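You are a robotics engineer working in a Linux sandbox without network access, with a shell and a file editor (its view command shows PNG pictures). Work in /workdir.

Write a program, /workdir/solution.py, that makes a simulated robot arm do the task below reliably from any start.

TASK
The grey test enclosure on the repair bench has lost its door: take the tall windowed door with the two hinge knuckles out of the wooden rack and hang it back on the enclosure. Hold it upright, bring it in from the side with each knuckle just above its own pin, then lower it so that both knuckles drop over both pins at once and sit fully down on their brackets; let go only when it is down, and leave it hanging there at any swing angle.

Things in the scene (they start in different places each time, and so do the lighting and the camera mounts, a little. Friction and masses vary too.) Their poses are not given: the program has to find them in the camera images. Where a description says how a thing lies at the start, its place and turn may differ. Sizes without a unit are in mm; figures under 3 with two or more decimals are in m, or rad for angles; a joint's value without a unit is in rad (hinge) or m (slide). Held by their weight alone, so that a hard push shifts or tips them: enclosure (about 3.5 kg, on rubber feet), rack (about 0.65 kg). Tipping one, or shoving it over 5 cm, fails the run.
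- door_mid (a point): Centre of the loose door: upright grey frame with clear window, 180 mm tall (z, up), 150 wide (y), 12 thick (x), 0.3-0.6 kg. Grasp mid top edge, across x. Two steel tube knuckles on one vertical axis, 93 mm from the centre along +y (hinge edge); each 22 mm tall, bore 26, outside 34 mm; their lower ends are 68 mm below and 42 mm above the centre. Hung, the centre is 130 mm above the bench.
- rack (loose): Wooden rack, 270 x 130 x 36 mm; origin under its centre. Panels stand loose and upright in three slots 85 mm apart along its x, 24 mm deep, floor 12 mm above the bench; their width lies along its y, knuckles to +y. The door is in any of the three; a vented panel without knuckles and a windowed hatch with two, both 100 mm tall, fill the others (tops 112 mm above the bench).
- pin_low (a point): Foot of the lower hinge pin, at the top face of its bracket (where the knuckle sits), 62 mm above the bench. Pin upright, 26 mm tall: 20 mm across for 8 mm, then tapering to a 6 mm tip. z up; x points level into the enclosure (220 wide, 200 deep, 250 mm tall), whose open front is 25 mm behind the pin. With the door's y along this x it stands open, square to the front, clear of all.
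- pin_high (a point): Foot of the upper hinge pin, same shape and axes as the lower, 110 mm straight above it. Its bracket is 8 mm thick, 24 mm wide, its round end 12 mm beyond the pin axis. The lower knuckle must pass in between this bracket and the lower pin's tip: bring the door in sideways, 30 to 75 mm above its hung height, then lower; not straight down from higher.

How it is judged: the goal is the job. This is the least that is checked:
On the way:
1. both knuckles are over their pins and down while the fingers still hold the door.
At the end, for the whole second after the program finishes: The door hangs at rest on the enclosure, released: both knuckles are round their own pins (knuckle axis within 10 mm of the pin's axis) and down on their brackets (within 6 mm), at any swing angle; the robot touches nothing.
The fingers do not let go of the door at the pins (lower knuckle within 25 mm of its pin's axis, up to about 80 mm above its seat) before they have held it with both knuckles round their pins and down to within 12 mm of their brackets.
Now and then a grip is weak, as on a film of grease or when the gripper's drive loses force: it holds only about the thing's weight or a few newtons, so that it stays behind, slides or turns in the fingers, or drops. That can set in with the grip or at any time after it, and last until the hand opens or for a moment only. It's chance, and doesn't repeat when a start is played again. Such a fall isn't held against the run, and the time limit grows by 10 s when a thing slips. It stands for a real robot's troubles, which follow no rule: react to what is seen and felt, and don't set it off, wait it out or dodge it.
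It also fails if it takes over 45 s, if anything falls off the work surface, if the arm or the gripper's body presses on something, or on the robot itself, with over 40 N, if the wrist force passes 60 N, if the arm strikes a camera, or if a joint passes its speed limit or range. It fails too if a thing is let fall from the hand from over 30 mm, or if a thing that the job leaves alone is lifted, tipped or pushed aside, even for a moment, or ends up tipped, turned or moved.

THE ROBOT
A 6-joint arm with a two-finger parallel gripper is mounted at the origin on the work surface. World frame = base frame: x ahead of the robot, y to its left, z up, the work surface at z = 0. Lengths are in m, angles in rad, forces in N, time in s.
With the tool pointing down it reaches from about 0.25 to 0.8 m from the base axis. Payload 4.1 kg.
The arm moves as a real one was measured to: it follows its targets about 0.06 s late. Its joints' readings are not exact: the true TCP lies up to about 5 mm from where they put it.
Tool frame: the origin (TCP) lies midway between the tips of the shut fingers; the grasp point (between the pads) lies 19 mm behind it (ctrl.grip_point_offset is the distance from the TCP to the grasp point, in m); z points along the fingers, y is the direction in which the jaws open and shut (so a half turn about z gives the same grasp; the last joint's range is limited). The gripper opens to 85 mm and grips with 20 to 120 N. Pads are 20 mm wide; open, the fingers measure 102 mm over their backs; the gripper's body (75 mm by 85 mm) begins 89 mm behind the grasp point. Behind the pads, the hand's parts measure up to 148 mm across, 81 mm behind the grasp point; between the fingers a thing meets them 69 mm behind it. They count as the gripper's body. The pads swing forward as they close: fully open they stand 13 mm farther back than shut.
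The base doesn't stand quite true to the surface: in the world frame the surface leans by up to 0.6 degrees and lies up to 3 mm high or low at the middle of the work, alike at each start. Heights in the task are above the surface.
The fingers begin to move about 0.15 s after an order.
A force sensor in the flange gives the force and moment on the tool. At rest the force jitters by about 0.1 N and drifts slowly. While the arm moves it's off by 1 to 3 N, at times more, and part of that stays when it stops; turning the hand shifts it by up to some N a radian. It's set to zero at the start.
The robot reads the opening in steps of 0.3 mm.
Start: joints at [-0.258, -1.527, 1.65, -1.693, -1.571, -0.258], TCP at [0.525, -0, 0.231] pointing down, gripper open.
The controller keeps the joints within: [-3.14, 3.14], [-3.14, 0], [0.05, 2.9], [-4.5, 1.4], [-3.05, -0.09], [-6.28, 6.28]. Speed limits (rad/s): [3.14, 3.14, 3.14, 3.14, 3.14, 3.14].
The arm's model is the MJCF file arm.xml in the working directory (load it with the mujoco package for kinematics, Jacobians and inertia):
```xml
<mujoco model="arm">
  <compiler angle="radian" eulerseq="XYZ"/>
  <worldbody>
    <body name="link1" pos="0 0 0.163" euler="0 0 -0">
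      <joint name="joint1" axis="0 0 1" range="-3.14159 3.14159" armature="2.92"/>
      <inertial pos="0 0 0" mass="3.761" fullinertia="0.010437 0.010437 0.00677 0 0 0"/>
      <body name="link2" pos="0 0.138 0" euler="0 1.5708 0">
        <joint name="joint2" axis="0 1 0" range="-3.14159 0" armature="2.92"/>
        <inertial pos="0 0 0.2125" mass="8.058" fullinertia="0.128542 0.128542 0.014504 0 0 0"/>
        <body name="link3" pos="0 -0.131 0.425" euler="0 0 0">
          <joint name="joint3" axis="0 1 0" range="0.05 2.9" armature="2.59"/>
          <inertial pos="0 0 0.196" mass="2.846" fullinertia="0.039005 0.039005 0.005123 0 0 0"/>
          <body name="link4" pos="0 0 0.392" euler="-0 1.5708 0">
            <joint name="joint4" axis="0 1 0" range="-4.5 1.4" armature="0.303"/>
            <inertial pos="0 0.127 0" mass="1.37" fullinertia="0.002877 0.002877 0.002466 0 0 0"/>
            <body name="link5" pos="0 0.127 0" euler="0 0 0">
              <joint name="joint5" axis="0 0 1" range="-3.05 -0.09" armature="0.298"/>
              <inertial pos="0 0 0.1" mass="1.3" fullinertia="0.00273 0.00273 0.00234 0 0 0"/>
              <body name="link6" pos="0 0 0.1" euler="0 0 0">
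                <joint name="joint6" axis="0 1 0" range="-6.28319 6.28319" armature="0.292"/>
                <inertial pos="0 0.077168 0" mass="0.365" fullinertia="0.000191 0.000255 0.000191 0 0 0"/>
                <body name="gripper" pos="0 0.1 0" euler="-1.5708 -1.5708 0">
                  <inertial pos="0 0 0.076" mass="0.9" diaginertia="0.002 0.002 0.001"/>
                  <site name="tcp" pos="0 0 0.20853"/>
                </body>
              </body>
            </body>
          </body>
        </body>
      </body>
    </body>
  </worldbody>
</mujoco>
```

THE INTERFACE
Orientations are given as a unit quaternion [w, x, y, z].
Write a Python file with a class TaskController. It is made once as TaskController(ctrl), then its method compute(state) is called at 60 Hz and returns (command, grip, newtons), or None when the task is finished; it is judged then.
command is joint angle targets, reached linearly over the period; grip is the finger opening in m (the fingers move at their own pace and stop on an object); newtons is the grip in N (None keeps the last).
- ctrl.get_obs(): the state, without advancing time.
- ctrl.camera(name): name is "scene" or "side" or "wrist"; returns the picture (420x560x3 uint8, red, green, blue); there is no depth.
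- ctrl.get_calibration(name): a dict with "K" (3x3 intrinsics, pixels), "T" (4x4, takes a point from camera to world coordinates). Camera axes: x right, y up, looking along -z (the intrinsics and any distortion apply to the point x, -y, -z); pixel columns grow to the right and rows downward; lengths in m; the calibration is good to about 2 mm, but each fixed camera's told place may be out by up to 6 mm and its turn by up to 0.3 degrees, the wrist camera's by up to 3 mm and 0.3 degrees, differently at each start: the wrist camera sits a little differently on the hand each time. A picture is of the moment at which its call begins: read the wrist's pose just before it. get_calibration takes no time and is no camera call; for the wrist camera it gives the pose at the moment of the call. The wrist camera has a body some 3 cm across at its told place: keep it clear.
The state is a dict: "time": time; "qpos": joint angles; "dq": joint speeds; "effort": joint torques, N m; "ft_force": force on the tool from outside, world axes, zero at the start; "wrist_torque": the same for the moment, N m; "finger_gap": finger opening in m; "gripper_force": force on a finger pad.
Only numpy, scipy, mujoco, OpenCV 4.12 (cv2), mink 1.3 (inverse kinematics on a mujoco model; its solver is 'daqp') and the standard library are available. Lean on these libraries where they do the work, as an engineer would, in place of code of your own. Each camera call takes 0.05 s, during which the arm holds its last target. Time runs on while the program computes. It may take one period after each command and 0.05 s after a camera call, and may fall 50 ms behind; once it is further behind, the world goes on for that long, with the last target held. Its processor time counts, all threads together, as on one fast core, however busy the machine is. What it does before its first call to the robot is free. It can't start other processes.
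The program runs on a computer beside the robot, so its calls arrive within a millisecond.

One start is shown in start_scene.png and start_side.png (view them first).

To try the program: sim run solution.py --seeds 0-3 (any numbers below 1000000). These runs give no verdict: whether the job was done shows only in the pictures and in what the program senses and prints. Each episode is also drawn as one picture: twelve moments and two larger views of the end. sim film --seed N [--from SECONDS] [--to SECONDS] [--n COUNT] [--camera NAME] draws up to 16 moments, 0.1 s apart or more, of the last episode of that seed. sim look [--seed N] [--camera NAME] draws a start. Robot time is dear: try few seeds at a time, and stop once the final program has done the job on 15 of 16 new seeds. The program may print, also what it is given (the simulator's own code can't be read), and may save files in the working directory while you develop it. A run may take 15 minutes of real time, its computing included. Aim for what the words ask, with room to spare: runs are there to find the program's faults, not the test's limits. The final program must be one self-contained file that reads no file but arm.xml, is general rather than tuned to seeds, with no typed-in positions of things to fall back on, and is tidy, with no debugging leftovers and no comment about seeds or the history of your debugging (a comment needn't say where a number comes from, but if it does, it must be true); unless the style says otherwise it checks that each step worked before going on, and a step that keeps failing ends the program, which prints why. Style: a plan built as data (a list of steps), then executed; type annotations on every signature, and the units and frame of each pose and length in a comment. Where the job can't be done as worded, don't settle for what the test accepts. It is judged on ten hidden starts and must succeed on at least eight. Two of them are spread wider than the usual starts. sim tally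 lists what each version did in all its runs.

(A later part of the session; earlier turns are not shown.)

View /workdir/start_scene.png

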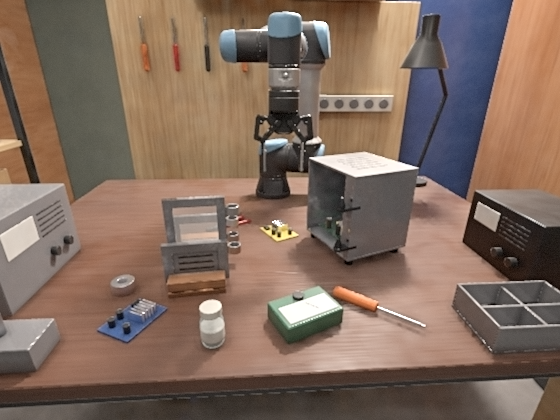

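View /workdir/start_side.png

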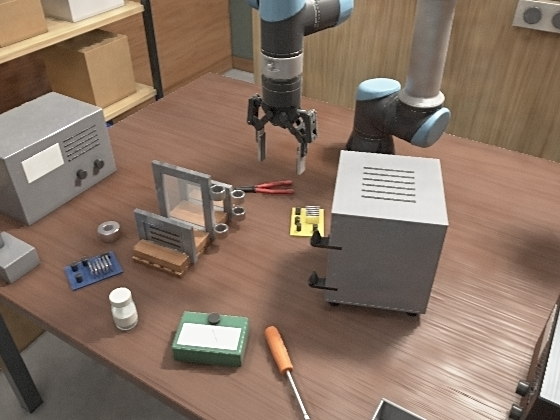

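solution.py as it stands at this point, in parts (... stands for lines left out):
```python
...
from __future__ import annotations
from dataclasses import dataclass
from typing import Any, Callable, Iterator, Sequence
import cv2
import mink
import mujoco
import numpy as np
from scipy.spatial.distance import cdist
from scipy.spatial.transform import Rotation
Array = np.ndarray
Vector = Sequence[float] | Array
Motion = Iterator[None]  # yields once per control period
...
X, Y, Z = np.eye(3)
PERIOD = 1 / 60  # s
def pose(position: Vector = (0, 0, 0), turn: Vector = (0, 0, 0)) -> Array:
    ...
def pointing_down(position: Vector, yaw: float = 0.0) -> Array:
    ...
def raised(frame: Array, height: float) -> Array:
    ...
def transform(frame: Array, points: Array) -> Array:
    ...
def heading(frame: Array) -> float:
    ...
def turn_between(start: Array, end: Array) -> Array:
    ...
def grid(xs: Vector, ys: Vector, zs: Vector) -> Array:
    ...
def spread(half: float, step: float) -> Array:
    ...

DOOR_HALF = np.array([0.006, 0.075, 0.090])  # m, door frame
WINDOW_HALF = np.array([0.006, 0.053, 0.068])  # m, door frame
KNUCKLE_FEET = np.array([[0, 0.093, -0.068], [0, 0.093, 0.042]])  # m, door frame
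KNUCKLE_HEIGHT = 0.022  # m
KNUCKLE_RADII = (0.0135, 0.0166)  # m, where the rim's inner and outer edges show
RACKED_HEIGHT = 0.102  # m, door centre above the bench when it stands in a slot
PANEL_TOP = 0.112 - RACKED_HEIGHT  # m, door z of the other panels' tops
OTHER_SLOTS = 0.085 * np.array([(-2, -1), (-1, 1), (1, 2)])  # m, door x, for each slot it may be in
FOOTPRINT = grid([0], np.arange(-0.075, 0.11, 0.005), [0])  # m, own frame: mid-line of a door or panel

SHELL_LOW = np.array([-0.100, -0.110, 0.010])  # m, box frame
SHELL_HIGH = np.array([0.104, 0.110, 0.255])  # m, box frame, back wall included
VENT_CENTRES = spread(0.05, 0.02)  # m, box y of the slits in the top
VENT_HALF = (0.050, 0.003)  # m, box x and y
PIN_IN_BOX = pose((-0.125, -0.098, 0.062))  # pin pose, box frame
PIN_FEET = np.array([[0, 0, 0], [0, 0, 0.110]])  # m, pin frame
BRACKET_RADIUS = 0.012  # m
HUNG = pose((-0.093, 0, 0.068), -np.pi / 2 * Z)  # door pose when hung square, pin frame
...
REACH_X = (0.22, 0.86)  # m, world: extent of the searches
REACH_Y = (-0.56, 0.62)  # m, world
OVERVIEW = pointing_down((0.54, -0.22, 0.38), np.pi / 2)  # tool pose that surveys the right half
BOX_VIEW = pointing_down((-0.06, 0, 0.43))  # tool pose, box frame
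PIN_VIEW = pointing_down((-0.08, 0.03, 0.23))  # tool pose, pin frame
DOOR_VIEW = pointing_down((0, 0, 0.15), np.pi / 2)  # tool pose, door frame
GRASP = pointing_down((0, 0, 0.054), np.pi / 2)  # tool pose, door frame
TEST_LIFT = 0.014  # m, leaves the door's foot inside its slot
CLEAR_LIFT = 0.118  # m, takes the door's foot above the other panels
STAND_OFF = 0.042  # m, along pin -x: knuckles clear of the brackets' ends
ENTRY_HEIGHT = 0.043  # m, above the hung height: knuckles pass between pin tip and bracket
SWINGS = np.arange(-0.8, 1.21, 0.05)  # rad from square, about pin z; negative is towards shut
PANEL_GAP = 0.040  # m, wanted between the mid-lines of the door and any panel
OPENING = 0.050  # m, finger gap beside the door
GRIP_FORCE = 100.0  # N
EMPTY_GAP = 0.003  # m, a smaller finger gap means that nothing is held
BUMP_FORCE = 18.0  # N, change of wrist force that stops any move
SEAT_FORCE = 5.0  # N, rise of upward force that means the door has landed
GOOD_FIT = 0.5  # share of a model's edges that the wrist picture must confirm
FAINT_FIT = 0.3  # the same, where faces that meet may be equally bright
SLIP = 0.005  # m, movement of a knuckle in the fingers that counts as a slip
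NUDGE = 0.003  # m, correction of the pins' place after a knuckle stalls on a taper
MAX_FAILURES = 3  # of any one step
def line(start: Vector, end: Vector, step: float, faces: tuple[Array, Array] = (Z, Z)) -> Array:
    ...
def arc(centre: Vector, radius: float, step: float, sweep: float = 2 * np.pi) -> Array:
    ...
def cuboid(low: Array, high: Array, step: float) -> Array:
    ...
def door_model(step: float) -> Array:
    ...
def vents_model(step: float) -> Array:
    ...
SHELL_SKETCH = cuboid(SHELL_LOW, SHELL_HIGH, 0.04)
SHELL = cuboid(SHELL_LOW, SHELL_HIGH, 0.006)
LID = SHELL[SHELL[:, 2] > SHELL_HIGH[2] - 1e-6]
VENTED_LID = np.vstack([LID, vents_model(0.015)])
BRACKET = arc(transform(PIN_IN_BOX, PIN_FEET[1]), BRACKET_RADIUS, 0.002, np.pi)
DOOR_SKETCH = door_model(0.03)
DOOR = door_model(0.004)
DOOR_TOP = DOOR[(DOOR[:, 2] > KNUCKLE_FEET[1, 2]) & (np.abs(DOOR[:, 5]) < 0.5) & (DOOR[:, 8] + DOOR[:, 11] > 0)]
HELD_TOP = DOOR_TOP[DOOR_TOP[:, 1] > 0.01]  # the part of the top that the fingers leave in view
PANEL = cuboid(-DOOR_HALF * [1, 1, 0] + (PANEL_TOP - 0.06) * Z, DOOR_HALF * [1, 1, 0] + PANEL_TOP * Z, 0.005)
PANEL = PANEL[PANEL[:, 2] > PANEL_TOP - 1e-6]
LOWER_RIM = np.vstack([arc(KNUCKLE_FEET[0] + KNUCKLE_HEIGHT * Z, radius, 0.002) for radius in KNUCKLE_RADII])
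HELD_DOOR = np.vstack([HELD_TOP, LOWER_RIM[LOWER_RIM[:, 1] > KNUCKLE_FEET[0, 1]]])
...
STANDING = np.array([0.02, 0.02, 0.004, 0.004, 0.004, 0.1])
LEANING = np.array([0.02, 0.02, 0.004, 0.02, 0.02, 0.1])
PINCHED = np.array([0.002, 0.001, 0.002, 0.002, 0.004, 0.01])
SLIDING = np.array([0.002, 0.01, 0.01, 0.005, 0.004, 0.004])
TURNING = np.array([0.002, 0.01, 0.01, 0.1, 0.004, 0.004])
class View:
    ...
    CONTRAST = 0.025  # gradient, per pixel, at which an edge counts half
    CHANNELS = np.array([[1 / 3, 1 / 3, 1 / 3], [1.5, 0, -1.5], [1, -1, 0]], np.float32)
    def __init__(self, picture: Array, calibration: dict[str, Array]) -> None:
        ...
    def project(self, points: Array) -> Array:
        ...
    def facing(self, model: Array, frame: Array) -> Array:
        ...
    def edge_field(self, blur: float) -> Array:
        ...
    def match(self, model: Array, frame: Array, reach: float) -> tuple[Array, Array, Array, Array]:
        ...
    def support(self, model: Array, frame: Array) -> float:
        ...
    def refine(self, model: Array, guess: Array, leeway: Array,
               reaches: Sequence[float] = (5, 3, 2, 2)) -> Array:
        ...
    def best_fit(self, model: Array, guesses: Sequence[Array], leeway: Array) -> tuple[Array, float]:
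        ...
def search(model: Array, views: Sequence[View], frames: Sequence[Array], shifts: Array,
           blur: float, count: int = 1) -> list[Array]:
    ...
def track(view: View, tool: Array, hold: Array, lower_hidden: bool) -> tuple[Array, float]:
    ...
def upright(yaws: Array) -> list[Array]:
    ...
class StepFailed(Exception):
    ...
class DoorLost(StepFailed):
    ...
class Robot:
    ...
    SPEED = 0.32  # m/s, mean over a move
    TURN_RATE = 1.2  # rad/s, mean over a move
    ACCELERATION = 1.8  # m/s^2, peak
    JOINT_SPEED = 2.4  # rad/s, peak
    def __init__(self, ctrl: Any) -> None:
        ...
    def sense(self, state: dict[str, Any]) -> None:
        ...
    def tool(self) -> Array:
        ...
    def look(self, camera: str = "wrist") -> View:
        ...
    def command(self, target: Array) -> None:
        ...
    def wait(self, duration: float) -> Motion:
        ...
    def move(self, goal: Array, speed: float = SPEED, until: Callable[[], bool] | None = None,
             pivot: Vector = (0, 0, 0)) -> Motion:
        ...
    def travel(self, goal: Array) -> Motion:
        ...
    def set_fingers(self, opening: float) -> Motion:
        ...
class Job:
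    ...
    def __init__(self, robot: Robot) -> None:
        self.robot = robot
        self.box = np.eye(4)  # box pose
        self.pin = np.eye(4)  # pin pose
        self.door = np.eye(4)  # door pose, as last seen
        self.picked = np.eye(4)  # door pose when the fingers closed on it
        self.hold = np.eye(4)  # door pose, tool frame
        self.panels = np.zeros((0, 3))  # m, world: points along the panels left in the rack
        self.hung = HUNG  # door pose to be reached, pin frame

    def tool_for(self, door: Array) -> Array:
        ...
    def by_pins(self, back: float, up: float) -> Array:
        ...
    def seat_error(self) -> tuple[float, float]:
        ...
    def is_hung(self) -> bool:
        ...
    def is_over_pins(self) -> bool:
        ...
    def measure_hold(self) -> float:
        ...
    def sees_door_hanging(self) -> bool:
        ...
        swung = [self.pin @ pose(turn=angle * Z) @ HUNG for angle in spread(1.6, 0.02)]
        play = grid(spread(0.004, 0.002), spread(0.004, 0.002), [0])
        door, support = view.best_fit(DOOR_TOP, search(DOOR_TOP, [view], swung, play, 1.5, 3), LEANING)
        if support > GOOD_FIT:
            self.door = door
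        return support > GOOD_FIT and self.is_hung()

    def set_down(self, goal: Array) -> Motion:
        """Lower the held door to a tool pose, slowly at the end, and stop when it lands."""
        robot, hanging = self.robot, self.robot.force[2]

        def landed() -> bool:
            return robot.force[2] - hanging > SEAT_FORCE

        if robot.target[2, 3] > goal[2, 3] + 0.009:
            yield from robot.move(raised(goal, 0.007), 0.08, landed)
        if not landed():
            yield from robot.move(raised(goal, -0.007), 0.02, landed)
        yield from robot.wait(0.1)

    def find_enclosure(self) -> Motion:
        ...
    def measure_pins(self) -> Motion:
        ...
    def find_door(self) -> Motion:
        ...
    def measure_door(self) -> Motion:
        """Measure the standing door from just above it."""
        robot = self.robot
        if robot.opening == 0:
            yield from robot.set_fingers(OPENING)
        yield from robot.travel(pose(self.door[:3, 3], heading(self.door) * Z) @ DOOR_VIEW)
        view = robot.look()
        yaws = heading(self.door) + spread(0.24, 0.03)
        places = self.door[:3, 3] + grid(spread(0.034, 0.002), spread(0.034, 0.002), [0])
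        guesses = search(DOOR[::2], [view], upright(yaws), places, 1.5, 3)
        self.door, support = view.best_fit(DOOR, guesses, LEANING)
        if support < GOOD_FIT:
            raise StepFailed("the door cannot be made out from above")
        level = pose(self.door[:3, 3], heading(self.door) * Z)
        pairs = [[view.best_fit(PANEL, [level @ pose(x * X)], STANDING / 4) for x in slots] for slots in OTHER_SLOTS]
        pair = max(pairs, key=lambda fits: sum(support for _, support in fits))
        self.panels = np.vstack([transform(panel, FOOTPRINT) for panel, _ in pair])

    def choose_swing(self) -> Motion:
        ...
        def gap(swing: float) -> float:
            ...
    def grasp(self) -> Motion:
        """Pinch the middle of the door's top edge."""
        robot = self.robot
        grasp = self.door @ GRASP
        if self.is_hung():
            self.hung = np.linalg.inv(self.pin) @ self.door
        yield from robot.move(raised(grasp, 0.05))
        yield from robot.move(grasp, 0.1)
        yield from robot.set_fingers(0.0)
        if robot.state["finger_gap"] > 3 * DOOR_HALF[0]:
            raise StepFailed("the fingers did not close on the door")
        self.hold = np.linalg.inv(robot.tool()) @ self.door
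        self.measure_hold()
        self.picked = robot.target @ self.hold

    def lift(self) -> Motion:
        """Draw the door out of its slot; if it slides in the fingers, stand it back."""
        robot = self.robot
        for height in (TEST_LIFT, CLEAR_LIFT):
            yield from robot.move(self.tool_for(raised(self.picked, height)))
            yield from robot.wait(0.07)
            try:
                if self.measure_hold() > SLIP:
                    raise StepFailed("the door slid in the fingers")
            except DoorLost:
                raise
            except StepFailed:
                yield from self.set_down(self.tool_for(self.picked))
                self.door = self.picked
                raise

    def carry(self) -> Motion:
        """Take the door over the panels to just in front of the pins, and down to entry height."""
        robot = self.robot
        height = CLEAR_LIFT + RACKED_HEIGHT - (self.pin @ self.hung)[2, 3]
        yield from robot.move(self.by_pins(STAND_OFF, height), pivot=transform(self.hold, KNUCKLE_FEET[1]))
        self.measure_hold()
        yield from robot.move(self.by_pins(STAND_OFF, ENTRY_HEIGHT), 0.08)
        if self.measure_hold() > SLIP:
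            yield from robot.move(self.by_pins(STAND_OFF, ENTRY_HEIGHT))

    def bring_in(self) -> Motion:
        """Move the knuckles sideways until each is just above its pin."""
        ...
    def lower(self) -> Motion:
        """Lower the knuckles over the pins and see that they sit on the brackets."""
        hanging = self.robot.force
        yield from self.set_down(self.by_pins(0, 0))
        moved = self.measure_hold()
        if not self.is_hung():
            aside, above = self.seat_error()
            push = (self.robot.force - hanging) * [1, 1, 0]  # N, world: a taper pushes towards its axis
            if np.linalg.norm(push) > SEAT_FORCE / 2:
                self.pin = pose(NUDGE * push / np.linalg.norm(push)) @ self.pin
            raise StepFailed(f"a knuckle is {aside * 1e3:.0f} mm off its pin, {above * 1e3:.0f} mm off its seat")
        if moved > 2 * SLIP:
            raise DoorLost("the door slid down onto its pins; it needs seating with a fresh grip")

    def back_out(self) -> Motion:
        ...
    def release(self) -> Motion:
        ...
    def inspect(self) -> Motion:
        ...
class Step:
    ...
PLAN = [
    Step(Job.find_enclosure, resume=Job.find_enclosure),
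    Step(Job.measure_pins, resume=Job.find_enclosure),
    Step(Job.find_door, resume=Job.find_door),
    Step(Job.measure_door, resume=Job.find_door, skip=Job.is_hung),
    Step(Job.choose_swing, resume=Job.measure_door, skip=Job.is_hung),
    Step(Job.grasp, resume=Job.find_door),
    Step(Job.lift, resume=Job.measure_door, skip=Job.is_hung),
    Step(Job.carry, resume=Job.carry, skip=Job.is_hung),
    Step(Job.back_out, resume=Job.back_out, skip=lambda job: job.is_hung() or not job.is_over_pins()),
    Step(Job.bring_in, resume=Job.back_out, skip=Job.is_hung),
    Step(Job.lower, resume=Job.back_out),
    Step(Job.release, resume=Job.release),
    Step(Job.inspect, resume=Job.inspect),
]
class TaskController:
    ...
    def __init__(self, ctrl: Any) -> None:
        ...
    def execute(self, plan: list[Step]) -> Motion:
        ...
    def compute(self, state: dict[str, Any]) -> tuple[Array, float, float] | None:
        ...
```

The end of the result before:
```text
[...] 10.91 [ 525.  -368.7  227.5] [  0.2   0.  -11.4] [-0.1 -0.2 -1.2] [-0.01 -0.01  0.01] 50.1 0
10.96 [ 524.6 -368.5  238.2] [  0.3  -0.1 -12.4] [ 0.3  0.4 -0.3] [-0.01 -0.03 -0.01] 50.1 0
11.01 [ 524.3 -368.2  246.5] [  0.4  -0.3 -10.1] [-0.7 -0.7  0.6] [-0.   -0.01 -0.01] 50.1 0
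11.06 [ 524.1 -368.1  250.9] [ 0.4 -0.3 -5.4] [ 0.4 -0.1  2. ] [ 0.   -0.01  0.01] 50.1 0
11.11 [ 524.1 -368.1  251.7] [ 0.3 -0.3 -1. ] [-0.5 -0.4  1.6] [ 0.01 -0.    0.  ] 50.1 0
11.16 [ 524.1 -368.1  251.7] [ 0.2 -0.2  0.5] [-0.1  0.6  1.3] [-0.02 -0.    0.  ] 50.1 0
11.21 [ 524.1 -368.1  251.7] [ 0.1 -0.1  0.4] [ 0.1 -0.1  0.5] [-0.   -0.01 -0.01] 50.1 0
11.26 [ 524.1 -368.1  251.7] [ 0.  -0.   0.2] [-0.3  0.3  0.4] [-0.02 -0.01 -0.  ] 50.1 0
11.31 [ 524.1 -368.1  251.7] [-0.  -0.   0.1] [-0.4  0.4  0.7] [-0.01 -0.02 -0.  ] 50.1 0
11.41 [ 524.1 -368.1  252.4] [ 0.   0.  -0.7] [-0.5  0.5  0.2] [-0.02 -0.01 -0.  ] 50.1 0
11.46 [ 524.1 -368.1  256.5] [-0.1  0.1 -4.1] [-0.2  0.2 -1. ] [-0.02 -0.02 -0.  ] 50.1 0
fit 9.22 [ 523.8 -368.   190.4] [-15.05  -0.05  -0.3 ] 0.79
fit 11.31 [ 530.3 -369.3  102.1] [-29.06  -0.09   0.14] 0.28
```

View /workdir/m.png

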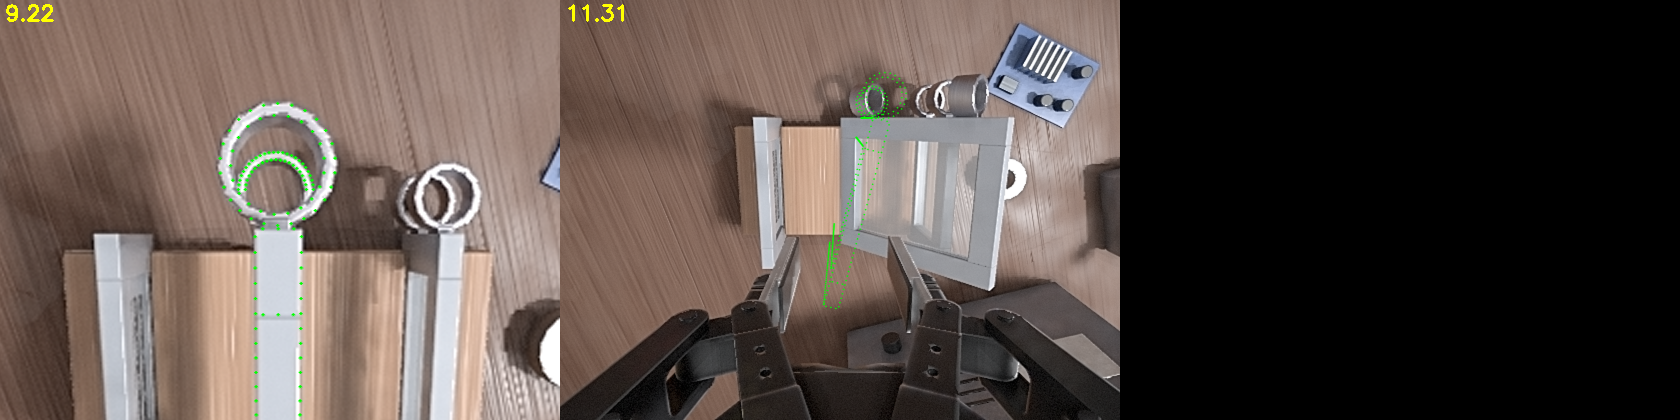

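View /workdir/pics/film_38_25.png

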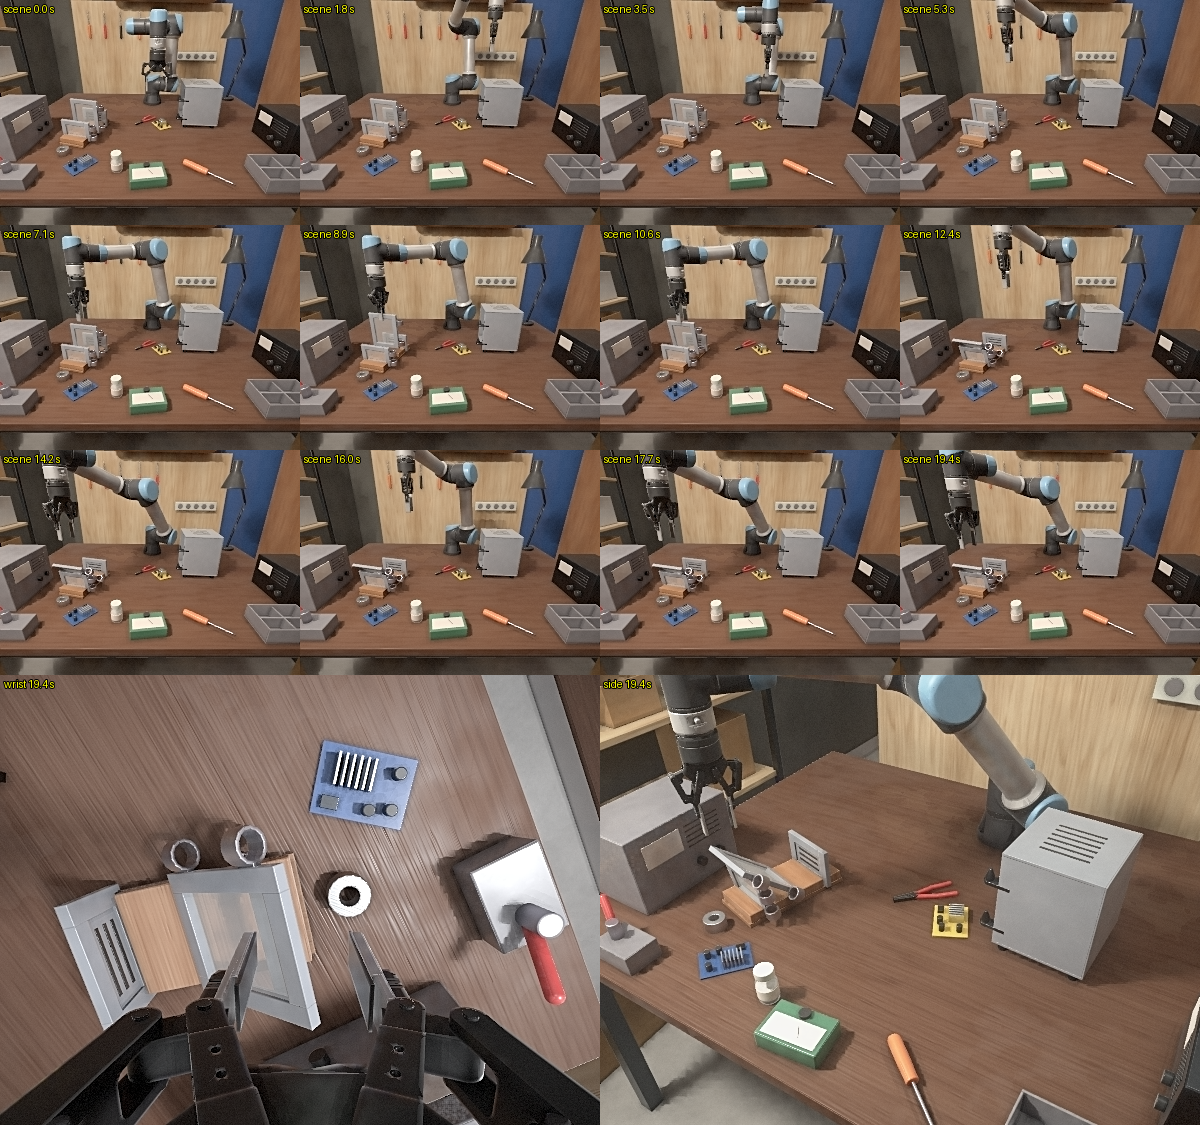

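```bash
cd /workdir; cat > t8.py <<'E'
from solution import *
import pickle,glob
for f in sorted(glob.glob('d/r_*.pkl')):
    L=pickle.load(open(f,'rb'));H=L['shots'];o=[]
    for k in [i for i in range(2,len(H)) if H[i]['name']=='scene'][:2]:
        V=[View(a['im'],a) for a in H[k:k+3]]
        G=search(DOOR_SKETCH,V,upright(spread(1.2,.08)),grid(np.arange(*REACH_X,.008),np.arange(REACH_Y[0],.05,.008),[.102]),2.5,6)
        o.append(max(([round(v.best_fit(DOOR,[g],STANDING)[1],2) for v in V] for g in G),key=sum))
    print(f,o,min(st['finger_gap'] for st,_,_ in L['log']))
E
python t8.py
python - <<'E'
s=open('solution.py').read()
def rep(a,b):
    global s
    assert s.count(a)==1,a
    s=s.replace(a,b)
def between(a,b,new):
    global s
    i=s.index(a);j=s.index(b,i);s=s[:i]+new+s[j:]
between("    def lift(","    def carry(",'''    def lift(self) -> Motion:
        """Draw the door out of its slot; if it slips in the fingers, stand it back for a new grip."""
        robot = self.robot
        for height in (TEST_LIFT, CLEAR_LIFT):
            yield from robot.move(self.tool_for(raised(self.racked, height)))
            yield from robot.wait(0.07)
            if self.measure_hold() > SLIP:
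                yield from self.stand_back()
                if abs((self.door - self.racked)[2, 3]) < SLOT_DEPTH / 2:
                    raise DoorLost("the door slipped in the fingers and is back in its slot")
                yield from robot.move(self.tool_for(raised(self.racked, CLEAR_LIFT)), 0.1)
                return  # it missed the slot, where letting go would topple it: go on with this grip

    def stand_back(self) -> Motion:
        """Lower the held door into the slot that it came from, and see where it ends up."""
        mouth = raised(self.racked, SLOT_DEPTH + 0.007)
        if self.door[2, 3] > mouth[2, 3]:
            yield from self.robot.move(self.tool_for(mouth), 0.15)
            self.measure_hold()
        yield from self.set_down(self.tool_for(self.racked), 0.03)
        self.measure_hold()

''')
rep('''    def set_down(self, goal: Array) -> Motion:
        """Lower the held door to a tool pose, slowly at the end, and stop when it lands."""''','''    def set_down(self, goal: Array, speed: float) -> Motion:
        """Lower the held door to a tool pose at speed (m/s), slower at the end, until it lands."""''')
rep("raised(goal, 0.007), 0.08, landed","raised(goal, 0.007), speed, landed")
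rep("self.set_down(self.by_pins(0, 0))","self.set_down(self.by_pins(0, 0), 0.045)")
rep("        self.picked = robot.target @ self.hold\n","")
rep("self.picked = np.eye(4)  # door pose when the fingers closed on it","self.racked = np.eye(4)  # door pose in its slot, before the fingers touched it")
rep("        level = pose(self.door[:3, 3], heading(self.door) * Z)\n","        self.racked = self.door\n        level = pose(self.door[:3, 3], heading(self.door) * Z)\n")
rep("PANEL_TOP = 0.112","SLOT_DEPTH = 0.024  # m\nPANEL_TOP = 0.112")
rep("EMPTY_GAP = 0.003","EMPTY_GAP = 0.002")
open('solution.py','w').write(s)
E
sed -i 's/job.picked/job.racked/g' devtail.py; cat solution.py
```

```text
d/r_37508.pkl [[0.46, 0.49, 0.58]] 0.007925
d/r_38054.pkl [[0.64, 0.65, 0.78]] 0.007925
d/r_43354.pkl [[0.56, 0.72, 0.66]] 0.007925
d/r_44472.pkl [[0.64, 0.63, 0.7]] 0.007608
d/r_44998.pkl [[0.67, 0.74, 0.69]] 0.007925
d/r_46054.pkl [[0.6, 0.66, 0.68]] 0.007925
d/r_46472.pkl [[0.61, 0.65, 0.56]] 0.006974
d/r_49651.pkl [[0.71, 0.77, 0.77]] 0.007925
d/r_49716.pkl [[0.53, 0.66, 0.79]] 0.007925
d/r_49849.pkl [[0.51, 0.7, 0.6]] 0.007608
d/r_50723.pkl [[0.58, 0.63, 0.64], [0.33, 0.25, 0.31]] 0.004121
d/r_50833.pkl [[0.68, 0.77, 0.74]] 0.007925
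d/r_53833.pkl [[0.73, 0.75, 0.71]] 0.007925
d/r_55518.pkl [[0.59, 0.73, 0.72]] 0.006974
d/r_55653.pkl [[0.52, 0.62, 0.64]] 0.007925
d/r_57075.pkl [[0.65, 0.59, 0.66]] 0.004121
d/r_59425.pkl [[0.66, 0.68, 0.65]] 0.007925
d/r_61854.pkl [[0.57, 0.61, 0.73], [0.57, 0.63, 0.75]] 0.007608
d/r_62077.pkl [[0.6, 0.66, 0.75]] 0.007925
d/r_62628.pkl [[0.64, 0.53, 0.7]] 0.007608
d/r_67495.pkl [[0.65, 0.68, 0.8]] 0.007925
d/r_76565.pkl [[0.6, 0.69, 0.68]] 0.007925
"""Take the windowed door out of its rack and hang it on the enclosure's hinge pins.

Things are found by fitting edge models to the pictures: roughly with the fixed cameras, then
closely with the wrist camera. The pins and the held door are measured by that one camera in
nearly the same arm pose, so its mounting error and the arm's own error largely cancel.

Units are m, rad, s and N. A pose is a 4x4 matrix from the named frame to the world frame,
unless its comment names another parent. Frames:
  world  robot base, z up, bench at z = 0
  tool   origin at the TCP, z along the fingers, jaws along y, wrist camera on the +x side
  door   origin at its centre, x through its thickness, y to the hinge edge, z up
  box    the enclosure: origin on the bench under its middle, x from front to back, z up
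  pin    foot of the lower hinge pin, axes as the box
"""
from __future__ import annotations

from dataclasses import dataclass
from typing import Any, Callable, Iterator, Sequence

import cv2
import mink
import mujoco
import numpy as np
from scipy.spatial.distance import cdist
from scipy.spatial.transform import Rotation

Array = np.ndarray
Vector = Sequence[float] | Array
Motion = Iterator[None]  # yields once per control period

cv2.setNumThreads(1)
X, Y, Z = np.eye(3)
PERIOD = 1 / 60  # s


# ---------------------------------------------------------------- poses

def pose(position: Vector = (0, 0, 0), turn: Vector = (0, 0, 0)) -> Array:
    """Pose from a position (m) and a rotation vector (rad), both in the parent frame."""
    result = np.eye(4)
    result[:3, :3] = Rotation.from_rotvec(turn).as_matrix()
    result[:3, 3] = position
    return result


def pointing_down(position: Vector, yaw: float = 0.0) -> Array:
    """Tool pose with the TCP at position (m) and tool x at yaw (rad), in the parent frame."""
    return pose(position, yaw * Z) @ pose(turn=np.pi * X)


def raised(frame: Array, height: float) -> Array:
    """The pose moved up along world z by height (m)."""
    return pose(height * Z) @ frame


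def transform(frame: Array, points: Array) -> Array:
    """Points (m) of a frame, expressed in its parent."""
    return points @ frame[:3, :3].T + frame[:3, 3]


def heading(frame: Array) -> float:
    """Angle (rad) of the frame's x axis about its parent's z."""
    return float(np.arctan2(frame[1, 0], frame[0, 0]))


def turn_between(start: Array, end: Array) -> Array:
    """Rotation vector (rad, parent frame) that takes one pose's axes to the other's."""
    return Rotation.from_matrix(end[:3, :3] @ start[:3, :3].T).as_rotvec()


def grid(xs: Vector, ys: Vector, zs: Vector) -> Array:
    """All combinations of the coordinates (m), as rows of points."""
    return np.stack(np.meshgrid(xs, ys, zs), -1).reshape(-1, 3)


def spread(half: float, step: float) -> Array:
    """Values from -half to +half, step apart."""
    return np.arange(-half, half + step / 2, step)


# ---------------------------------------------------------------- geometry of the things

DOOR_HALF = np.array([0.006, 0.075, 0.090])  # m, door frame
WINDOW_HALF = np.array([0.006, 0.053, 0.068])  # m, door frame
KNUCKLE_FEET = np.array([[0, 0.093, -0.068], [0, 0.093, 0.042]])  # m, door frame
KNUCKLE_HEIGHT = 0.022  # m
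KNUCKLE_RADII = (0.0135, 0.0166)  # m, where the rim's inner and outer edges show
RACKED_HEIGHT = 0.102  # m, door centre above the bench when it stands in a slot
SLOT_DEPTH = 0.024  # m
PANEL_TOP = 0.112 - RACKED_HEIGHT  # m, door z of the other panels' tops
OTHER_SLOTS = 0.085 * np.array([(-2, -1), (-1, 1), (1, 2)])  # m, door x, for each slot it may be in
FOOTPRINT = grid([0], np.arange(-0.075, 0.11, 0.005), [0])  # m, own frame: mid-line of a door or panel

SHELL_LOW = np.array([-0.100, -0.110, 0.010])  # m, box frame
SHELL_HIGH = np.array([0.104, 0.110, 0.255])  # m, box frame, back wall included
VENT_CENTRES = spread(0.05, 0.02)  # m, box y of the slits in the top
VENT_HALF = (0.050, 0.003)  # m, box x and y
PIN_IN_BOX = pose((-0.125, -0.098, 0.062))  # pin pose, box frame
PIN_FEET = np.array([[0, 0, 0], [0, 0, 0.110]])  # m, pin frame
BRACKET_RADIUS = 0.012  # m
HUNG = pose((-0.093, 0, 0.068), -np.pi / 2 * Z)  # door pose when hung square, pin frame

# ---------------------------------------------------------------- choices of the plan

REACH_X = (0.22, 0.86)  # m, world: extent of the searches
REACH_Y = (-0.56, 0.62)  # m, world
OVERVIEW = pointing_down((0.54, -0.22, 0.38), np.pi / 2)  # tool pose that surveys the right half
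BOX_VIEW = pointing_down((-0.06, 0, 0.43))  # tool pose, box frame
PIN_VIEW = pointing_down((-0.08, 0.03, 0.23))  # tool pose, pin frame
DOOR_VIEW = pointing_down((0, 0, 0.15), np.pi / 2)  # tool pose, door frame
GRASP = pointing_down((0, 0, 0.054), np.pi / 2)  # tool pose, door frame
TEST_LIFT = 0.014  # m, leaves the door's foot inside its slot
CLEAR_LIFT = 0.118  # m, takes the door's foot above the other panels
STAND_OFF = 0.042  # m, along pin -x: knuckles clear of the brackets' ends
ENTRY_HEIGHT = 0.043  # m, above the hung height: knuckles pass between pin tip and bracket
SWINGS = np.arange(-0.8, 1.21, 0.05)  # rad from square, about pin z; negative is towards shut
PANEL_GAP = 0.040  # m, wanted between the mid-lines of the door and any panel
OPENING = 0.050  # m, finger gap beside the door
GRIP_FORCE = 100.0  # N
EMPTY_GAP = 0.002  # m, a smaller finger gap means that nothing is held
BUMP_FORCE = 18.0  # N, change of wrist force that stops any move
SEAT_FORCE = 5.0  # N, rise of upward force that means the door has landed
GOOD_FIT = 0.5  # share of a model's edges that the wrist picture must confirm
FAINT_FIT = 0.3  # the same, where faces that meet may be equally bright
SLIP = 0.005  # m, movement of a knuckle in the fingers that counts as a slip
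NUDGE = 0.003  # m, correction of the pins' place after a knuckle stalls on a taper
MAX_FAILURES = 3  # of any one step


# ---------------------------------------------------------------- edge models
# A model has one row per edge sample, in the thing's own frame: position (m), tangent,
# and the normals of the two faces that meet there.

def line(start: Vector, end: Vector, step: float, faces: tuple[Array, Array] = (Z, Z)) -> Array:
    """Samples of a straight edge, about step (m) apart."""
    span = np.subtract(end, start)
    length = np.linalg.norm(span)
    count = max(1, round(length / step))
    points = start + np.outer((np.arange(count) + 0.5) / count, span)
    return np.hstack([points, np.tile(np.r_[span / length, faces[0], faces[1]], (count, 1))])


def arc(centre: Vector, radius: float, step: float, sweep: float = 2 * np.pi) -> Array:
    """Samples of a level arc (m) on an upward face; the sweep (rad) is centred on -x."""
    count = max(3, round(sweep * radius / step))
    angle = np.pi + sweep * ((np.arange(count) + 0.5) / count - 0.5)
    outward = np.c_[np.cos(angle), np.sin(angle), np.zeros(count)]
    return np.hstack([centre + radius * outward, np.cross(Z, outward),
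                      np.tile(np.r_[Z, Z], (count, 1))])


def cuboid(low: Array, high: Array, step: float) -> Array:
    """Samples of the twelve edges of the block between two corners (m)."""
    corners, axes, edges = np.array([low, high]), np.eye(3), []
    for i, j, k in ((0, 1, 2), (1, 2, 0), (2, 0, 1)):
        for a, b in np.ndindex(2, 2):
            ends = corners.copy()
            ends[:, j], ends[:, k] = corners[a, j], corners[b, k]
            faces = ((2 * a - 1) * axes[j], (2 * b - 1) * axes[k])
            edges.append(line(ends[0], ends[1], step, faces))
    return np.vstack(edges)


def door_model(step: float) -> Array:
    """The door's outline, window and knuckle rims, without the foot that the rack hides."""
    edges = [cuboid(-DOOR_HALF, DOOR_HALF, step)]
    for side in (-1, 1):
        corners = WINDOW_HALF * [(side, -1, -1), (side, -1, 1), (side, 1, 1), (side, 1, -1)]
        edges += [line(a, b, step, (side * X, side * X)) for a, b in zip(corners, corners[1:])]
    edges += [line(WINDOW_HALF * [-1, side, 0] + DOOR_HALF[2] * Z,  # joints between rail and stiles
                   WINDOW_HALF * [1, side, 0] + DOOR_HALF[2] * Z, step) for side in (-1, 1)]
    edges += [arc(foot + KNUCKLE_HEIGHT * Z, radius, step)
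              for foot in KNUCKLE_FEET for radius in KNUCKLE_RADII]
    model = np.vstack(edges)
    return model[model[:, 2] > -WINDOW_HALF[2]]


def vents_model(step: float) -> Array:
    """The long sides of the slits in the enclosure's top."""
    (half_x, half_y), top = VENT_HALF, SHELL_HIGH[2]
    return np.vstack([line((-half_x, y, top), (half_x, y, top), step)
                      for y in np.r_[VENT_CENTRES - half_y, VENT_CENTRES + half_y]])


SHELL_SKETCH = cuboid(SHELL_LOW, SHELL_HIGH, 0.04)
SHELL = cuboid(SHELL_LOW, SHELL_HIGH, 0.006)
LID = SHELL[SHELL[:, 2] > SHELL_HIGH[2] - 1e-6]
VENTED_LID = np.vstack([LID, vents_model(0.015)])
BRACKET = arc(transform(PIN_IN_BOX, PIN_FEET[1]), BRACKET_RADIUS, 0.002, np.pi)
DOOR_SKETCH = door_model(0.03)
DOOR = door_model(0.004)
DOOR_TOP = DOOR[(DOOR[:, 2] > KNUCKLE_FEET[1, 2]) & (np.abs(DOOR[:, 5]) < 0.5) & (DOOR[:, 8] + DOOR[:, 11] > 0)]
HELD_TOP = DOOR_TOP[DOOR_TOP[:, 1] > 0.01]  # the part of the top that the fingers leave in view
PANEL = cuboid(-DOOR_HALF * [1, 1, 0] + (PANEL_TOP - 0.06) * Z, DOOR_HALF * [1, 1, 0] + PANEL_TOP * Z, 0.005)
PANEL = PANEL[PANEL[:, 2] > PANEL_TOP - 1e-6]
LOWER_RIM = np.vstack([arc(KNUCKLE_FEET[0] + KNUCKLE_HEIGHT * Z, radius, 0.002) for radius in KNUCKLE_RADII])
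HELD_DOOR = np.vstack([HELD_TOP, LOWER_RIM[LOWER_RIM[:, 1] > KNUCKLE_FEET[0, 1]]])

# How far a fit may stray from its guess: x, y, z (m) and turns about them (rad), own frame.
STANDING = np.array([0.02, 0.02, 0.004, 0.004, 0.004, 0.1])
LEANING = np.array([0.02, 0.02, 0.004, 0.02, 0.02, 0.1])
PINCHED = np.array([0.002, 0.001, 0.002, 0.002, 0.004, 0.01])
SLIDING = np.array([0.002, 0.01, 0.01, 0.005, 0.004, 0.004])
TURNING = np.array([0.002, 0.01, 0.01, 0.1, 0.004, 0.004])


# ---------------------------------------------------------------- vision

class View:
    """One picture with its calibration."""

    CONTRAST = 0.025  # gradient, per pixel, at which an edge counts half
    CHANNELS = np.array([[1 / 3, 1 / 3, 1 / 3], [1.5, 0, -1.5], [1, -1, 0]], np.float32)

    def __init__(self, picture: Array, calibration: dict[str, Array]) -> None:
        self.eye = calibration["T"][:3, 3]  # m, world
        self.matrix = calibration["K"] @ np.diag([1, -1, -1]) @ np.linalg.inv(calibration["T"])[:3]
        smooth = cv2.GaussianBlur(np.sqrt(picture.astype(np.float32) / 255), (0, 0), 0.8)
        self.image = cv2.transform(smooth, self.CHANNELS)  # brightness and two colour contrasts

    def project(self, points: Array) -> Array:
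        """Pixels of world points (m)."""
        rays = transform(self.matrix, points)
        return rays[:, :2] / rays[:, 2:]

    def facing(self, model: Array, frame: Array) -> Array:
        """The samples of a model at a pose that have a face turned to the camera."""
        sight = (self.eye - transform(frame, model[:, :3])) @ frame[:3, :3]
        sight /= np.linalg.norm(sight, axis=1, keepdims=True)
        return model[np.maximum((sight * model[:, 6:9]).sum(1), (sight * model[:, 9:]).sum(1)) > 0.05]

    def edge_field(self, blur: float) -> Array:
        """Cosine and sine of twice the gradient's angle, weighted by contrast; blur in pixels."""
        du = cv2.Sobel(self.image, cv2.CV_32F, 1, 0, scale=1 / 8)
        dv = cv2.Sobel(self.image, cv2.CV_32F, 0, 1, scale=1 / 8)
        total = np.ones((1, 3), np.float32)
        cos, sin = cv2.transform(du * du - dv * dv, total), cv2.transform(2 * du * dv, total)
        scale = cv2.magnitude(cos, sin) + self.CONTRAST ** 2
        return cv2.GaussianBlur(cv2.merge([cos / scale, sin / scale]), (0, 0), blur)

    def match(self, model: Array, frame: Array, reach: float) -> tuple[Array, Array, Array, Array]:
        """Look up to reach pixels to either side of each visible sample for its edge.

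        Returns the samples' positions (m, own frame), the edges' pixels, normals and weights.
        """
        model = self.facing(model, frame)
        pixels = self.project(transform(frame, model[:, :3]))
        inside = ((pixels > 3) & (pixels < np.array(self.image.shape[1::-1]) - 4)).all(1)
        model, pixels = model[inside], pixels[inside]
        if not inside.any():
            return model[:, :3], pixels, pixels, np.zeros(0)
        along = self.project(transform(frame, model[:, :3] + 1e-4 * model[:, 3:6])) - pixels
        along /= np.linalg.norm(along, axis=1, keepdims=True)
        normal = along[:, ::-1] * [1, -1]
        offsets = spread(reach + 1, 0.5)
        across = pixels[:, None] + offsets[:, None] * normal[:, None]
        profile = np.mean([cv2.remap(self.image, (across + k * along[:, None]).astype(np.float32), None,
                                     cv2.INTER_LINEAR, borderMode=cv2.BORDER_REPLICATE)
                           for k in (-1, 0, 1)], axis=0)
        slope = np.linalg.norm(profile[:, 2:] - profile[:, :-2], axis=2)
        before, peak, after, offsets = slope[:, :-2], slope[:, 1:-1], slope[:, 2:], offsets[2:-2]
        weight = peak ** 2 / (peak ** 2 + self.CONTRAST ** 2) * ((peak >= before) & (peak > after))
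        choice = (weight * np.sqrt(peak) * np.exp(-0.5 * (offsets / reach) ** 2)).argmax(1)
        best = (np.arange(len(model)), choice)
        curvature = np.minimum((before - 2 * peak + after)[best], -1e-9)
        offset = offsets[choice] + 0.25 * np.clip((before - after)[best] / curvature, -1, 1)
        return model[:, :3], pixels + offset[:, None] * normal, normal, weight[best]

    def support(self, model: Array, frame: Array) -> float:
        """Share of the model's visible samples that lie on an edge in the picture."""
        points, edges, _, weight = self.match(model, frame, 2)
        miss = np.linalg.norm(self.project(transform(frame, points)) - edges, axis=1)  # pixels
        return float((weight * np.exp(-0.5 * miss ** 2)).sum() / max(len(weight), len(model) / 10))
< truncated lines 296-479 >
....racked = np.eye(4)  # door pose in its slot, before the fingers touched it
        self.hold = np.eye(4)  # door pose, tool frame
        self.panels = np.zeros((0, 3))  # m, world: points along the panels left in the rack
        self.hung = HUNG  # door pose to be reached, pin frame

    def tool_for(self, door: Array) -> Array:
        """Tool pose that puts the held door at a pose."""
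        return door @ np.linalg.inv(self.hold)

    def by_pins(self, back: float, up: float) -> Array:
        """Tool pose that holds the door back (m, pin -x) and up (m, pin z) from its hung pose."""
        return self.tool_for(self.pin @ pose((-back, 0, up)) @ self.hung)

    def seat_error(self) -> tuple[float, float]:
        """The worse knuckle's distance (m) from its pin's axis, and height (m) above its bracket."""
        offsets = transform(np.linalg.inv(self.pin) @ self.door, KNUCKLE_FEET) - PIN_FEET
        return float(np.linalg.norm(offsets[:, :2], axis=1).max()), float(np.abs(offsets[:, 2]).max())

    def is_hung(self) -> bool:
        """Whether the door, as last seen, has both knuckles round their pins and down."""
        aside, above = self.seat_error()
        return aside < 0.008 and above < 0.006

    def is_over_pins(self) -> bool:
        """Whether the door, as last seen, has its knuckles between the brackets' outlines."""
        return self.seat_error()[0] < 2 * BRACKET_RADIUS

    def measure_hold(self) -> float:
        """See how the door sits in the fingers; return how far (m) it moved since the last look."""
        if self.robot.state["finger_gap"] < EMPTY_GAP:
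            raise DoorLost("the fingers are empty")
        tool, view = self.robot.tool(), self.robot.look()
        self.door = expected = tool @ self.hold
        door, support = track(view, tool, self.hold, lower_hidden=self.is_over_pins())
        if support < GOOD_FIT:
            raise StepFailed("the door cannot be made out in the fingers")
        self.door, self.hold = door, np.linalg.inv(tool) @ door
        moved = transform(door, KNUCKLE_FEET) - transform(expected, KNUCKLE_FEET)
        return float(np.linalg.norm(moved, axis=1).max())

    def sees_door_hanging(self) -> bool:
        """Look from above the pins for the door hanging at any swing angle."""
        view = self.robot.look()
        swung = [self.pin @ pose(turn=angle * Z) @ HUNG for angle in spread(1.6, 0.02)]
        play = grid(spread(0.004, 0.002), spread(0.004, 0.002), [0])
        door, support = view.best_fit(DOOR_TOP, search(DOOR_TOP, [view], swung, play, 1.5, 3), LEANING)
        if support > GOOD_FIT:
            self.door = door
        return support > GOOD_FIT and self.is_hung()

    def set_down(self, goal: Array, speed: float) -> Motion:
        """Lower the held door to a tool pose at speed (m/s), slower at the end, until it lands."""
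        robot, hanging = self.robot, self.robot.force[2]

        def landed() -> bool:
            return robot.force[2] - hanging > SEAT_FORCE

        if robot.target[2, 3] > goal[2, 3] + 0.009:
            yield from robot.move(raised(goal, 0.007), speed, landed)
        if not landed():
            yield from robot.move(raised(goal, -0.007), 0.02, landed)
        yield from robot.wait(0.1)

    def find_enclosure(self) -> Motion:
        """Find the enclosure in the fixed cameras, then confirm it from above."""
        robot = self.robot
        views = [robot.look("scene"), robot.look("side")]
        yaws = np.pi / 2 + spread(1.4, 0.08)  # its open front faces the rack's side of the bench
        places = grid(np.arange(*REACH_X, 0.01), np.arange(0, REACH_Y[1], 0.01), [0])
        rough, = search(SHELL_SKETCH, views, upright(yaws), places, 3)
        yield from robot.travel(rough @ BOX_VIEW)
        view = robot.look()
        yaws = np.pi / 2 + spread(1.4, 0.03)
        places = rough[:3, 3] + grid(spread(0.039, 0.003), spread(0.039, 0.003), [0])
        guesses = search(VENTED_LID[::2], [view], upright(yaws), places, 2, 3)
        self.box, support = view.best_fit(VENTED_LID, guesses, STANDING)
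        if support < GOOD_FIT:
            raise StepFailed("the enclosure's top cannot be made out")

    def measure_pins(self) -> Motion:
        """Measure the hinge corner from just above where the hand will hang the door."""
        yield from self.robot.travel(self.box @ PIN_IN_BOX @ PIN_VIEW)
        view = self.robot.look()
        self.box, support = view.best_fit(np.vstack([LID, BRACKET]), [self.box], STANDING / 4)
        if max(support, view.support(BRACKET, self.box)) < FAINT_FIT:
            raise StepFailed("the hinge corner cannot be made out")
        self.pin = self.box @ PIN_IN_BOX

    def find_door(self) -> Motion:
        """Find the door in the rack with all three cameras, unless it has slid onto the pins."""
        robot = self.robot
        if robot.opening == 0:
            yield from robot.set_fingers(OPENING)
            if np.linalg.norm((robot.target - self.pin)[:2, 3]) < 0.2:
                yield from robot.travel(self.pin @ self.hung @ DOOR_VIEW)
                if self.sees_door_hanging():
                    return
        yield from robot.travel(OVERVIEW)
        views = [robot.look("scene"), robot.look("side"), robot.look()]
        places = grid(np.arange(*REACH_X, 0.008), np.arange(REACH_Y[0], 0.05, 0.008), [RACKED_HEIGHT])
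        guesses = search(DOOR_SKETCH, views, upright(spread(1.2, 0.08)), places, 2.5, 6)
        self.door = max(guesses, key=lambda guess: sum(view.best_fit(DOOR, [guess], STANDING)[1] for view in views))

    def measure_door(self) -> Motion:
        """Measure the standing door from just above it."""
        robot = self.robot
        if robot.opening == 0:
            yield from robot.set_fingers(OPENING)
        yield from robot.travel(pose(self.door[:3, 3], heading(self.door) * Z) @ DOOR_VIEW)
        view = robot.look()
        yaws = heading(self.door) + spread(0.24, 0.03)
        places = self.door[:3, 3] + grid(spread(0.034, 0.002), spread(0.034, 0.002), [0])
        guesses = search(DOOR[::2], [view], upright(yaws), places, 1.5, 3)
        self.door, support = view.best_fit(DOOR, guesses, LEANING)
        if support < GOOD_FIT:
            raise StepFailed("the door cannot be made out from above")
        self.racked = self.door
        level = pose(self.door[:3, 3], heading(self.door) * Z)
        pairs = [[view.best_fit(PANEL, [level @ pose(x * X)], STANDING / 4) for x in slots] for slots in OTHER_SLOTS]
        pair = max(pairs, key=lambda fits: sum(support for _, support in fits))
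        self.panels = np.vstack([transform(panel, FOOTPRINT) for panel, _ in pair])

    def choose_swing(self) -> Motion:
        """Pick the swing angle nearest to square at which the door comes in clear of the panels."""
        def gap(swing: float) -> float:
            path = [transform(self.pin @ pose(-back * X, swing * Z) @ HUNG, FOOTPRINT)
                    for back in np.linspace(0, STAND_OFF, 5)]
            return float(cdist(np.vstack(path)[:, :2], self.panels[:, :2]).min())

        swing = max(SWINGS, key=lambda angle: (min(gap(angle), PANEL_GAP), -abs(angle)))
        if gap(swing) < 3 * DOOR_HALF[0]:
            raise StepFailed("the panels in the rack leave no room to hang the door")
        self.hung = pose(turn=swing * Z) @ HUNG
        yield

    def grasp(self) -> Motion:
        """Pinch the middle of the door's top edge."""
        robot = self.robot
        grasp = self.door @ GRASP
        if self.is_hung():
            self.hung = np.linalg.inv(self.pin) @ self.door
        yield from robot.move(raised(grasp, 0.05))
        yield from robot.move(grasp, 0.1)
        yield from robot.set_fingers(0.0)
        if robot.state["finger_gap"] > 3 * DOOR_HALF[0]:
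            raise StepFailed("the fingers did not close on the door")
        self.hold = np.linalg.inv(robot.tool()) @ self.door
        self.measure_hold()

    def lift(self) -> Motion:
        """Draw the door out of its slot; if it slips in the fingers, stand it back for a new grip."""
        robot = self.robot
        for height in (TEST_LIFT, CLEAR_LIFT):
            yield from robot.move(self.tool_for(raised(self.racked, height)))
            yield from robot.wait(0.07)
            if self.measure_hold() > SLIP:
                yield from self.stand_back()
                if abs((self.door - self.racked)[2, 3]) < SLOT_DEPTH / 2:
                    raise DoorLost("the door slipped in the fingers and is back in its slot")
                yield from robot.move(self.tool_for(raised(self.racked, CLEAR_LIFT)), 0.1)
                return  # it missed the slot, where letting go would topple it: go on with this grip

    def stand_back(self) -> Motion:
        """Lower the held door into the slot that it came from, and see where it ends up."""
        mouth = raised(self.racked, SLOT_DEPTH + 0.007)
        if self.door[2, 3] > mouth[2, 3]:
            yield from self.robot.move(self.tool_for(mouth), 0.15)
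            self.measure_hold()
        yield from self.set_down(self.tool_for(self.racked), 0.03)
        self.measure_hold()

    def carry(self) -> Motion:
        """Take the door over the panels to just in front of the pins, and down to entry height."""
        robot = self.robot
        height = CLEAR_LIFT + RACKED_HEIGHT - (self.pin @ self.hung)[2, 3]
        yield from robot.move(self.by_pins(STAND_OFF, height), pivot=transform(self.hold, KNUCKLE_FEET[1]))
        self.measure_hold()
        yield from robot.move(self.by_pins(STAND_OFF, ENTRY_HEIGHT), 0.08)
        if self.measure_hold() > SLIP:
            yield from robot.move(self.by_pins(STAND_OFF, ENTRY_HEIGHT))

    def bring_in(self) -> Motion:
        """Move the knuckles sideways until each is just above its pin."""
        yield from self.robot.move(self.by_pins(0, ENTRY_HEIGHT), 0.1)
        self.measure_hold()
        if self.seat_error()[0] > 0.006:
            raise StepFailed("the knuckles are not above the pins")

    def lower(self) -> Motion:
        """Lower the knuckles over the pins and see that they sit on the brackets."""
        hanging = self.robot.force
        yield from self.set_down(self.by_pins(0, 0), 0.045)
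        moved = self.measure_hold()
        if not self.is_hung():
            aside, above = self.seat_error()
            push = (self.robot.force - hanging) * [1, 1, 0]  # N, world: a taper pushes towards its axis
            if np.linalg.norm(push) > SEAT_FORCE / 2:
                self.pin = pose(NUDGE * push / np.linalg.norm(push)) @ self.pin
            raise StepFailed(f"a knuckle is {aside * 1e3:.0f} mm off its pin, {above * 1e3:.0f} mm off its seat")
        if moved > 2 * SLIP:
            raise DoorLost("the door slid down onto its pins; it needs seating with a fresh grip")

    def back_out(self) -> Motion:
        """Take the door up off the pins and back, to where both knuckles can be seen."""
        robot = self.robot
        for _ in range(2):  # the second pass makes up for a slide during the first
            height = self.by_pins(0, ENTRY_HEIGHT)[2, 3] - robot.target[2, 3]
            yield from robot.move(raised(robot.target, height), 0.1)
            if self.measure_hold() < SLIP:
                break
        yield from robot.move(self.by_pins(STAND_OFF, ENTRY_HEIGHT), 0.1)
        if self.measure_hold() > SLIP:
            yield from robot.move(self.by_pins(STAND_OFF, ENTRY_HEIGHT))

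    def release(self) -> Motion:
        """Let go and draw the hand away upward."""
        yield from self.robot.set_fingers(OPENING)
        if self.robot.state["finger_gap"] < OPENING / 2:
            raise StepFailed("the fingers did not open")
        yield from self.robot.move(raised(self.robot.target, 0.09), 0.15)

    def inspect(self) -> Motion:
        """See in successive pictures that the door hangs on its pins and has stopped swinging."""
        for _ in range(8):
            before = self.door
            yield from self.robot.wait(0.4)
            if not self.sees_door_hanging():
                raise StepFailed("the door is not seen hanging on its pins")
            if abs(turn_between(before, self.door)[2]) < 0.005:
                return
        raise StepFailed("the door keeps swinging")


# ---------------------------------------------------------------- the plan

@dataclass(frozen=True)
class Step:
    """One step of the plan."""

    action: Callable[[Job], Motion]
    resume: Callable[[Job], Motion]  # the step to go on from when this one fails
    skip: Callable[[Job], bool] = lambda job: False


PLAN = [
    Step(Job.find_enclosure, resume=Job.find_enclosure),
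    Step(Job.measure_pins, resume=Job.find_enclosure),
    Step(Job.find_door, resume=Job.find_door),
    Step(Job.measure_door, resume=Job.find_door, skip=Job.is_hung),
    Step(Job.choose_swing, resume=Job.measure_door, skip=Job.is_hung),
    Step(Job.grasp, resume=Job.find_door),
    Step(Job.lift, resume=Job.measure_door, skip=Job.is_hung),
    Step(Job.carry, resume=Job.carry, skip=Job.is_hung),
    Step(Job.back_out, resume=Job.back_out, skip=lambda job: job.is_hung() or not job.is_over_pins()),
    Step(Job.bring_in, resume=Job.back_out, skip=Job.is_hung),
    Step(Job.lower, resume=Job.back_out),
    Step(Job.release, resume=Job.release),
    Step(Job.inspect, resume=Job.inspect),
]


class TaskController:
    """Executes PLAN, one control period per call."""

    def __init__(self, ctrl: Any) -> None:
        self.robot = Robot(ctrl)
        self.job = Job(self.robot)
        self.program = self.execute(PLAN)

    def execute(self, plan: list[Step]) -> Motion:
        """Run the steps in order, going back on failure; give up on a step that keeps failing."""
        actions = [step.action for step in plan]
        failures = [0] * len(plan)
        index = 0
        while index < len(plan):
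            step = plan[index]
            try:
                if not step.skip(self.job):
                    yield from step.action(self.job)
                index += 1
            except StepFailed as failure:
                name = step.action.__name__
                print(f"{name} failed at {self.robot.state['time']:.1f} s: {failure}")
                failures[index] += 1
                if failures[index] >= MAX_FAILURES:
                    print(f"Giving up: {name} keeps failing.")
                    return
                index = actions.index(Job.find_door if isinstance(failure, DoorLost) else step.resume)
        print("The door hangs on its pins.")

    def compute(self, state: dict[str, Any]) -> tuple[Array, float, float] | None:
        """Joint targets (rad), finger gap (m) and grip (N); None when finished."""
        self.robot.sense(state)
        try:
            next(self.program)
        except StopIteration:
            return None
        return self.robot.joints, self.robot.opening, GRIP_FORCE
```

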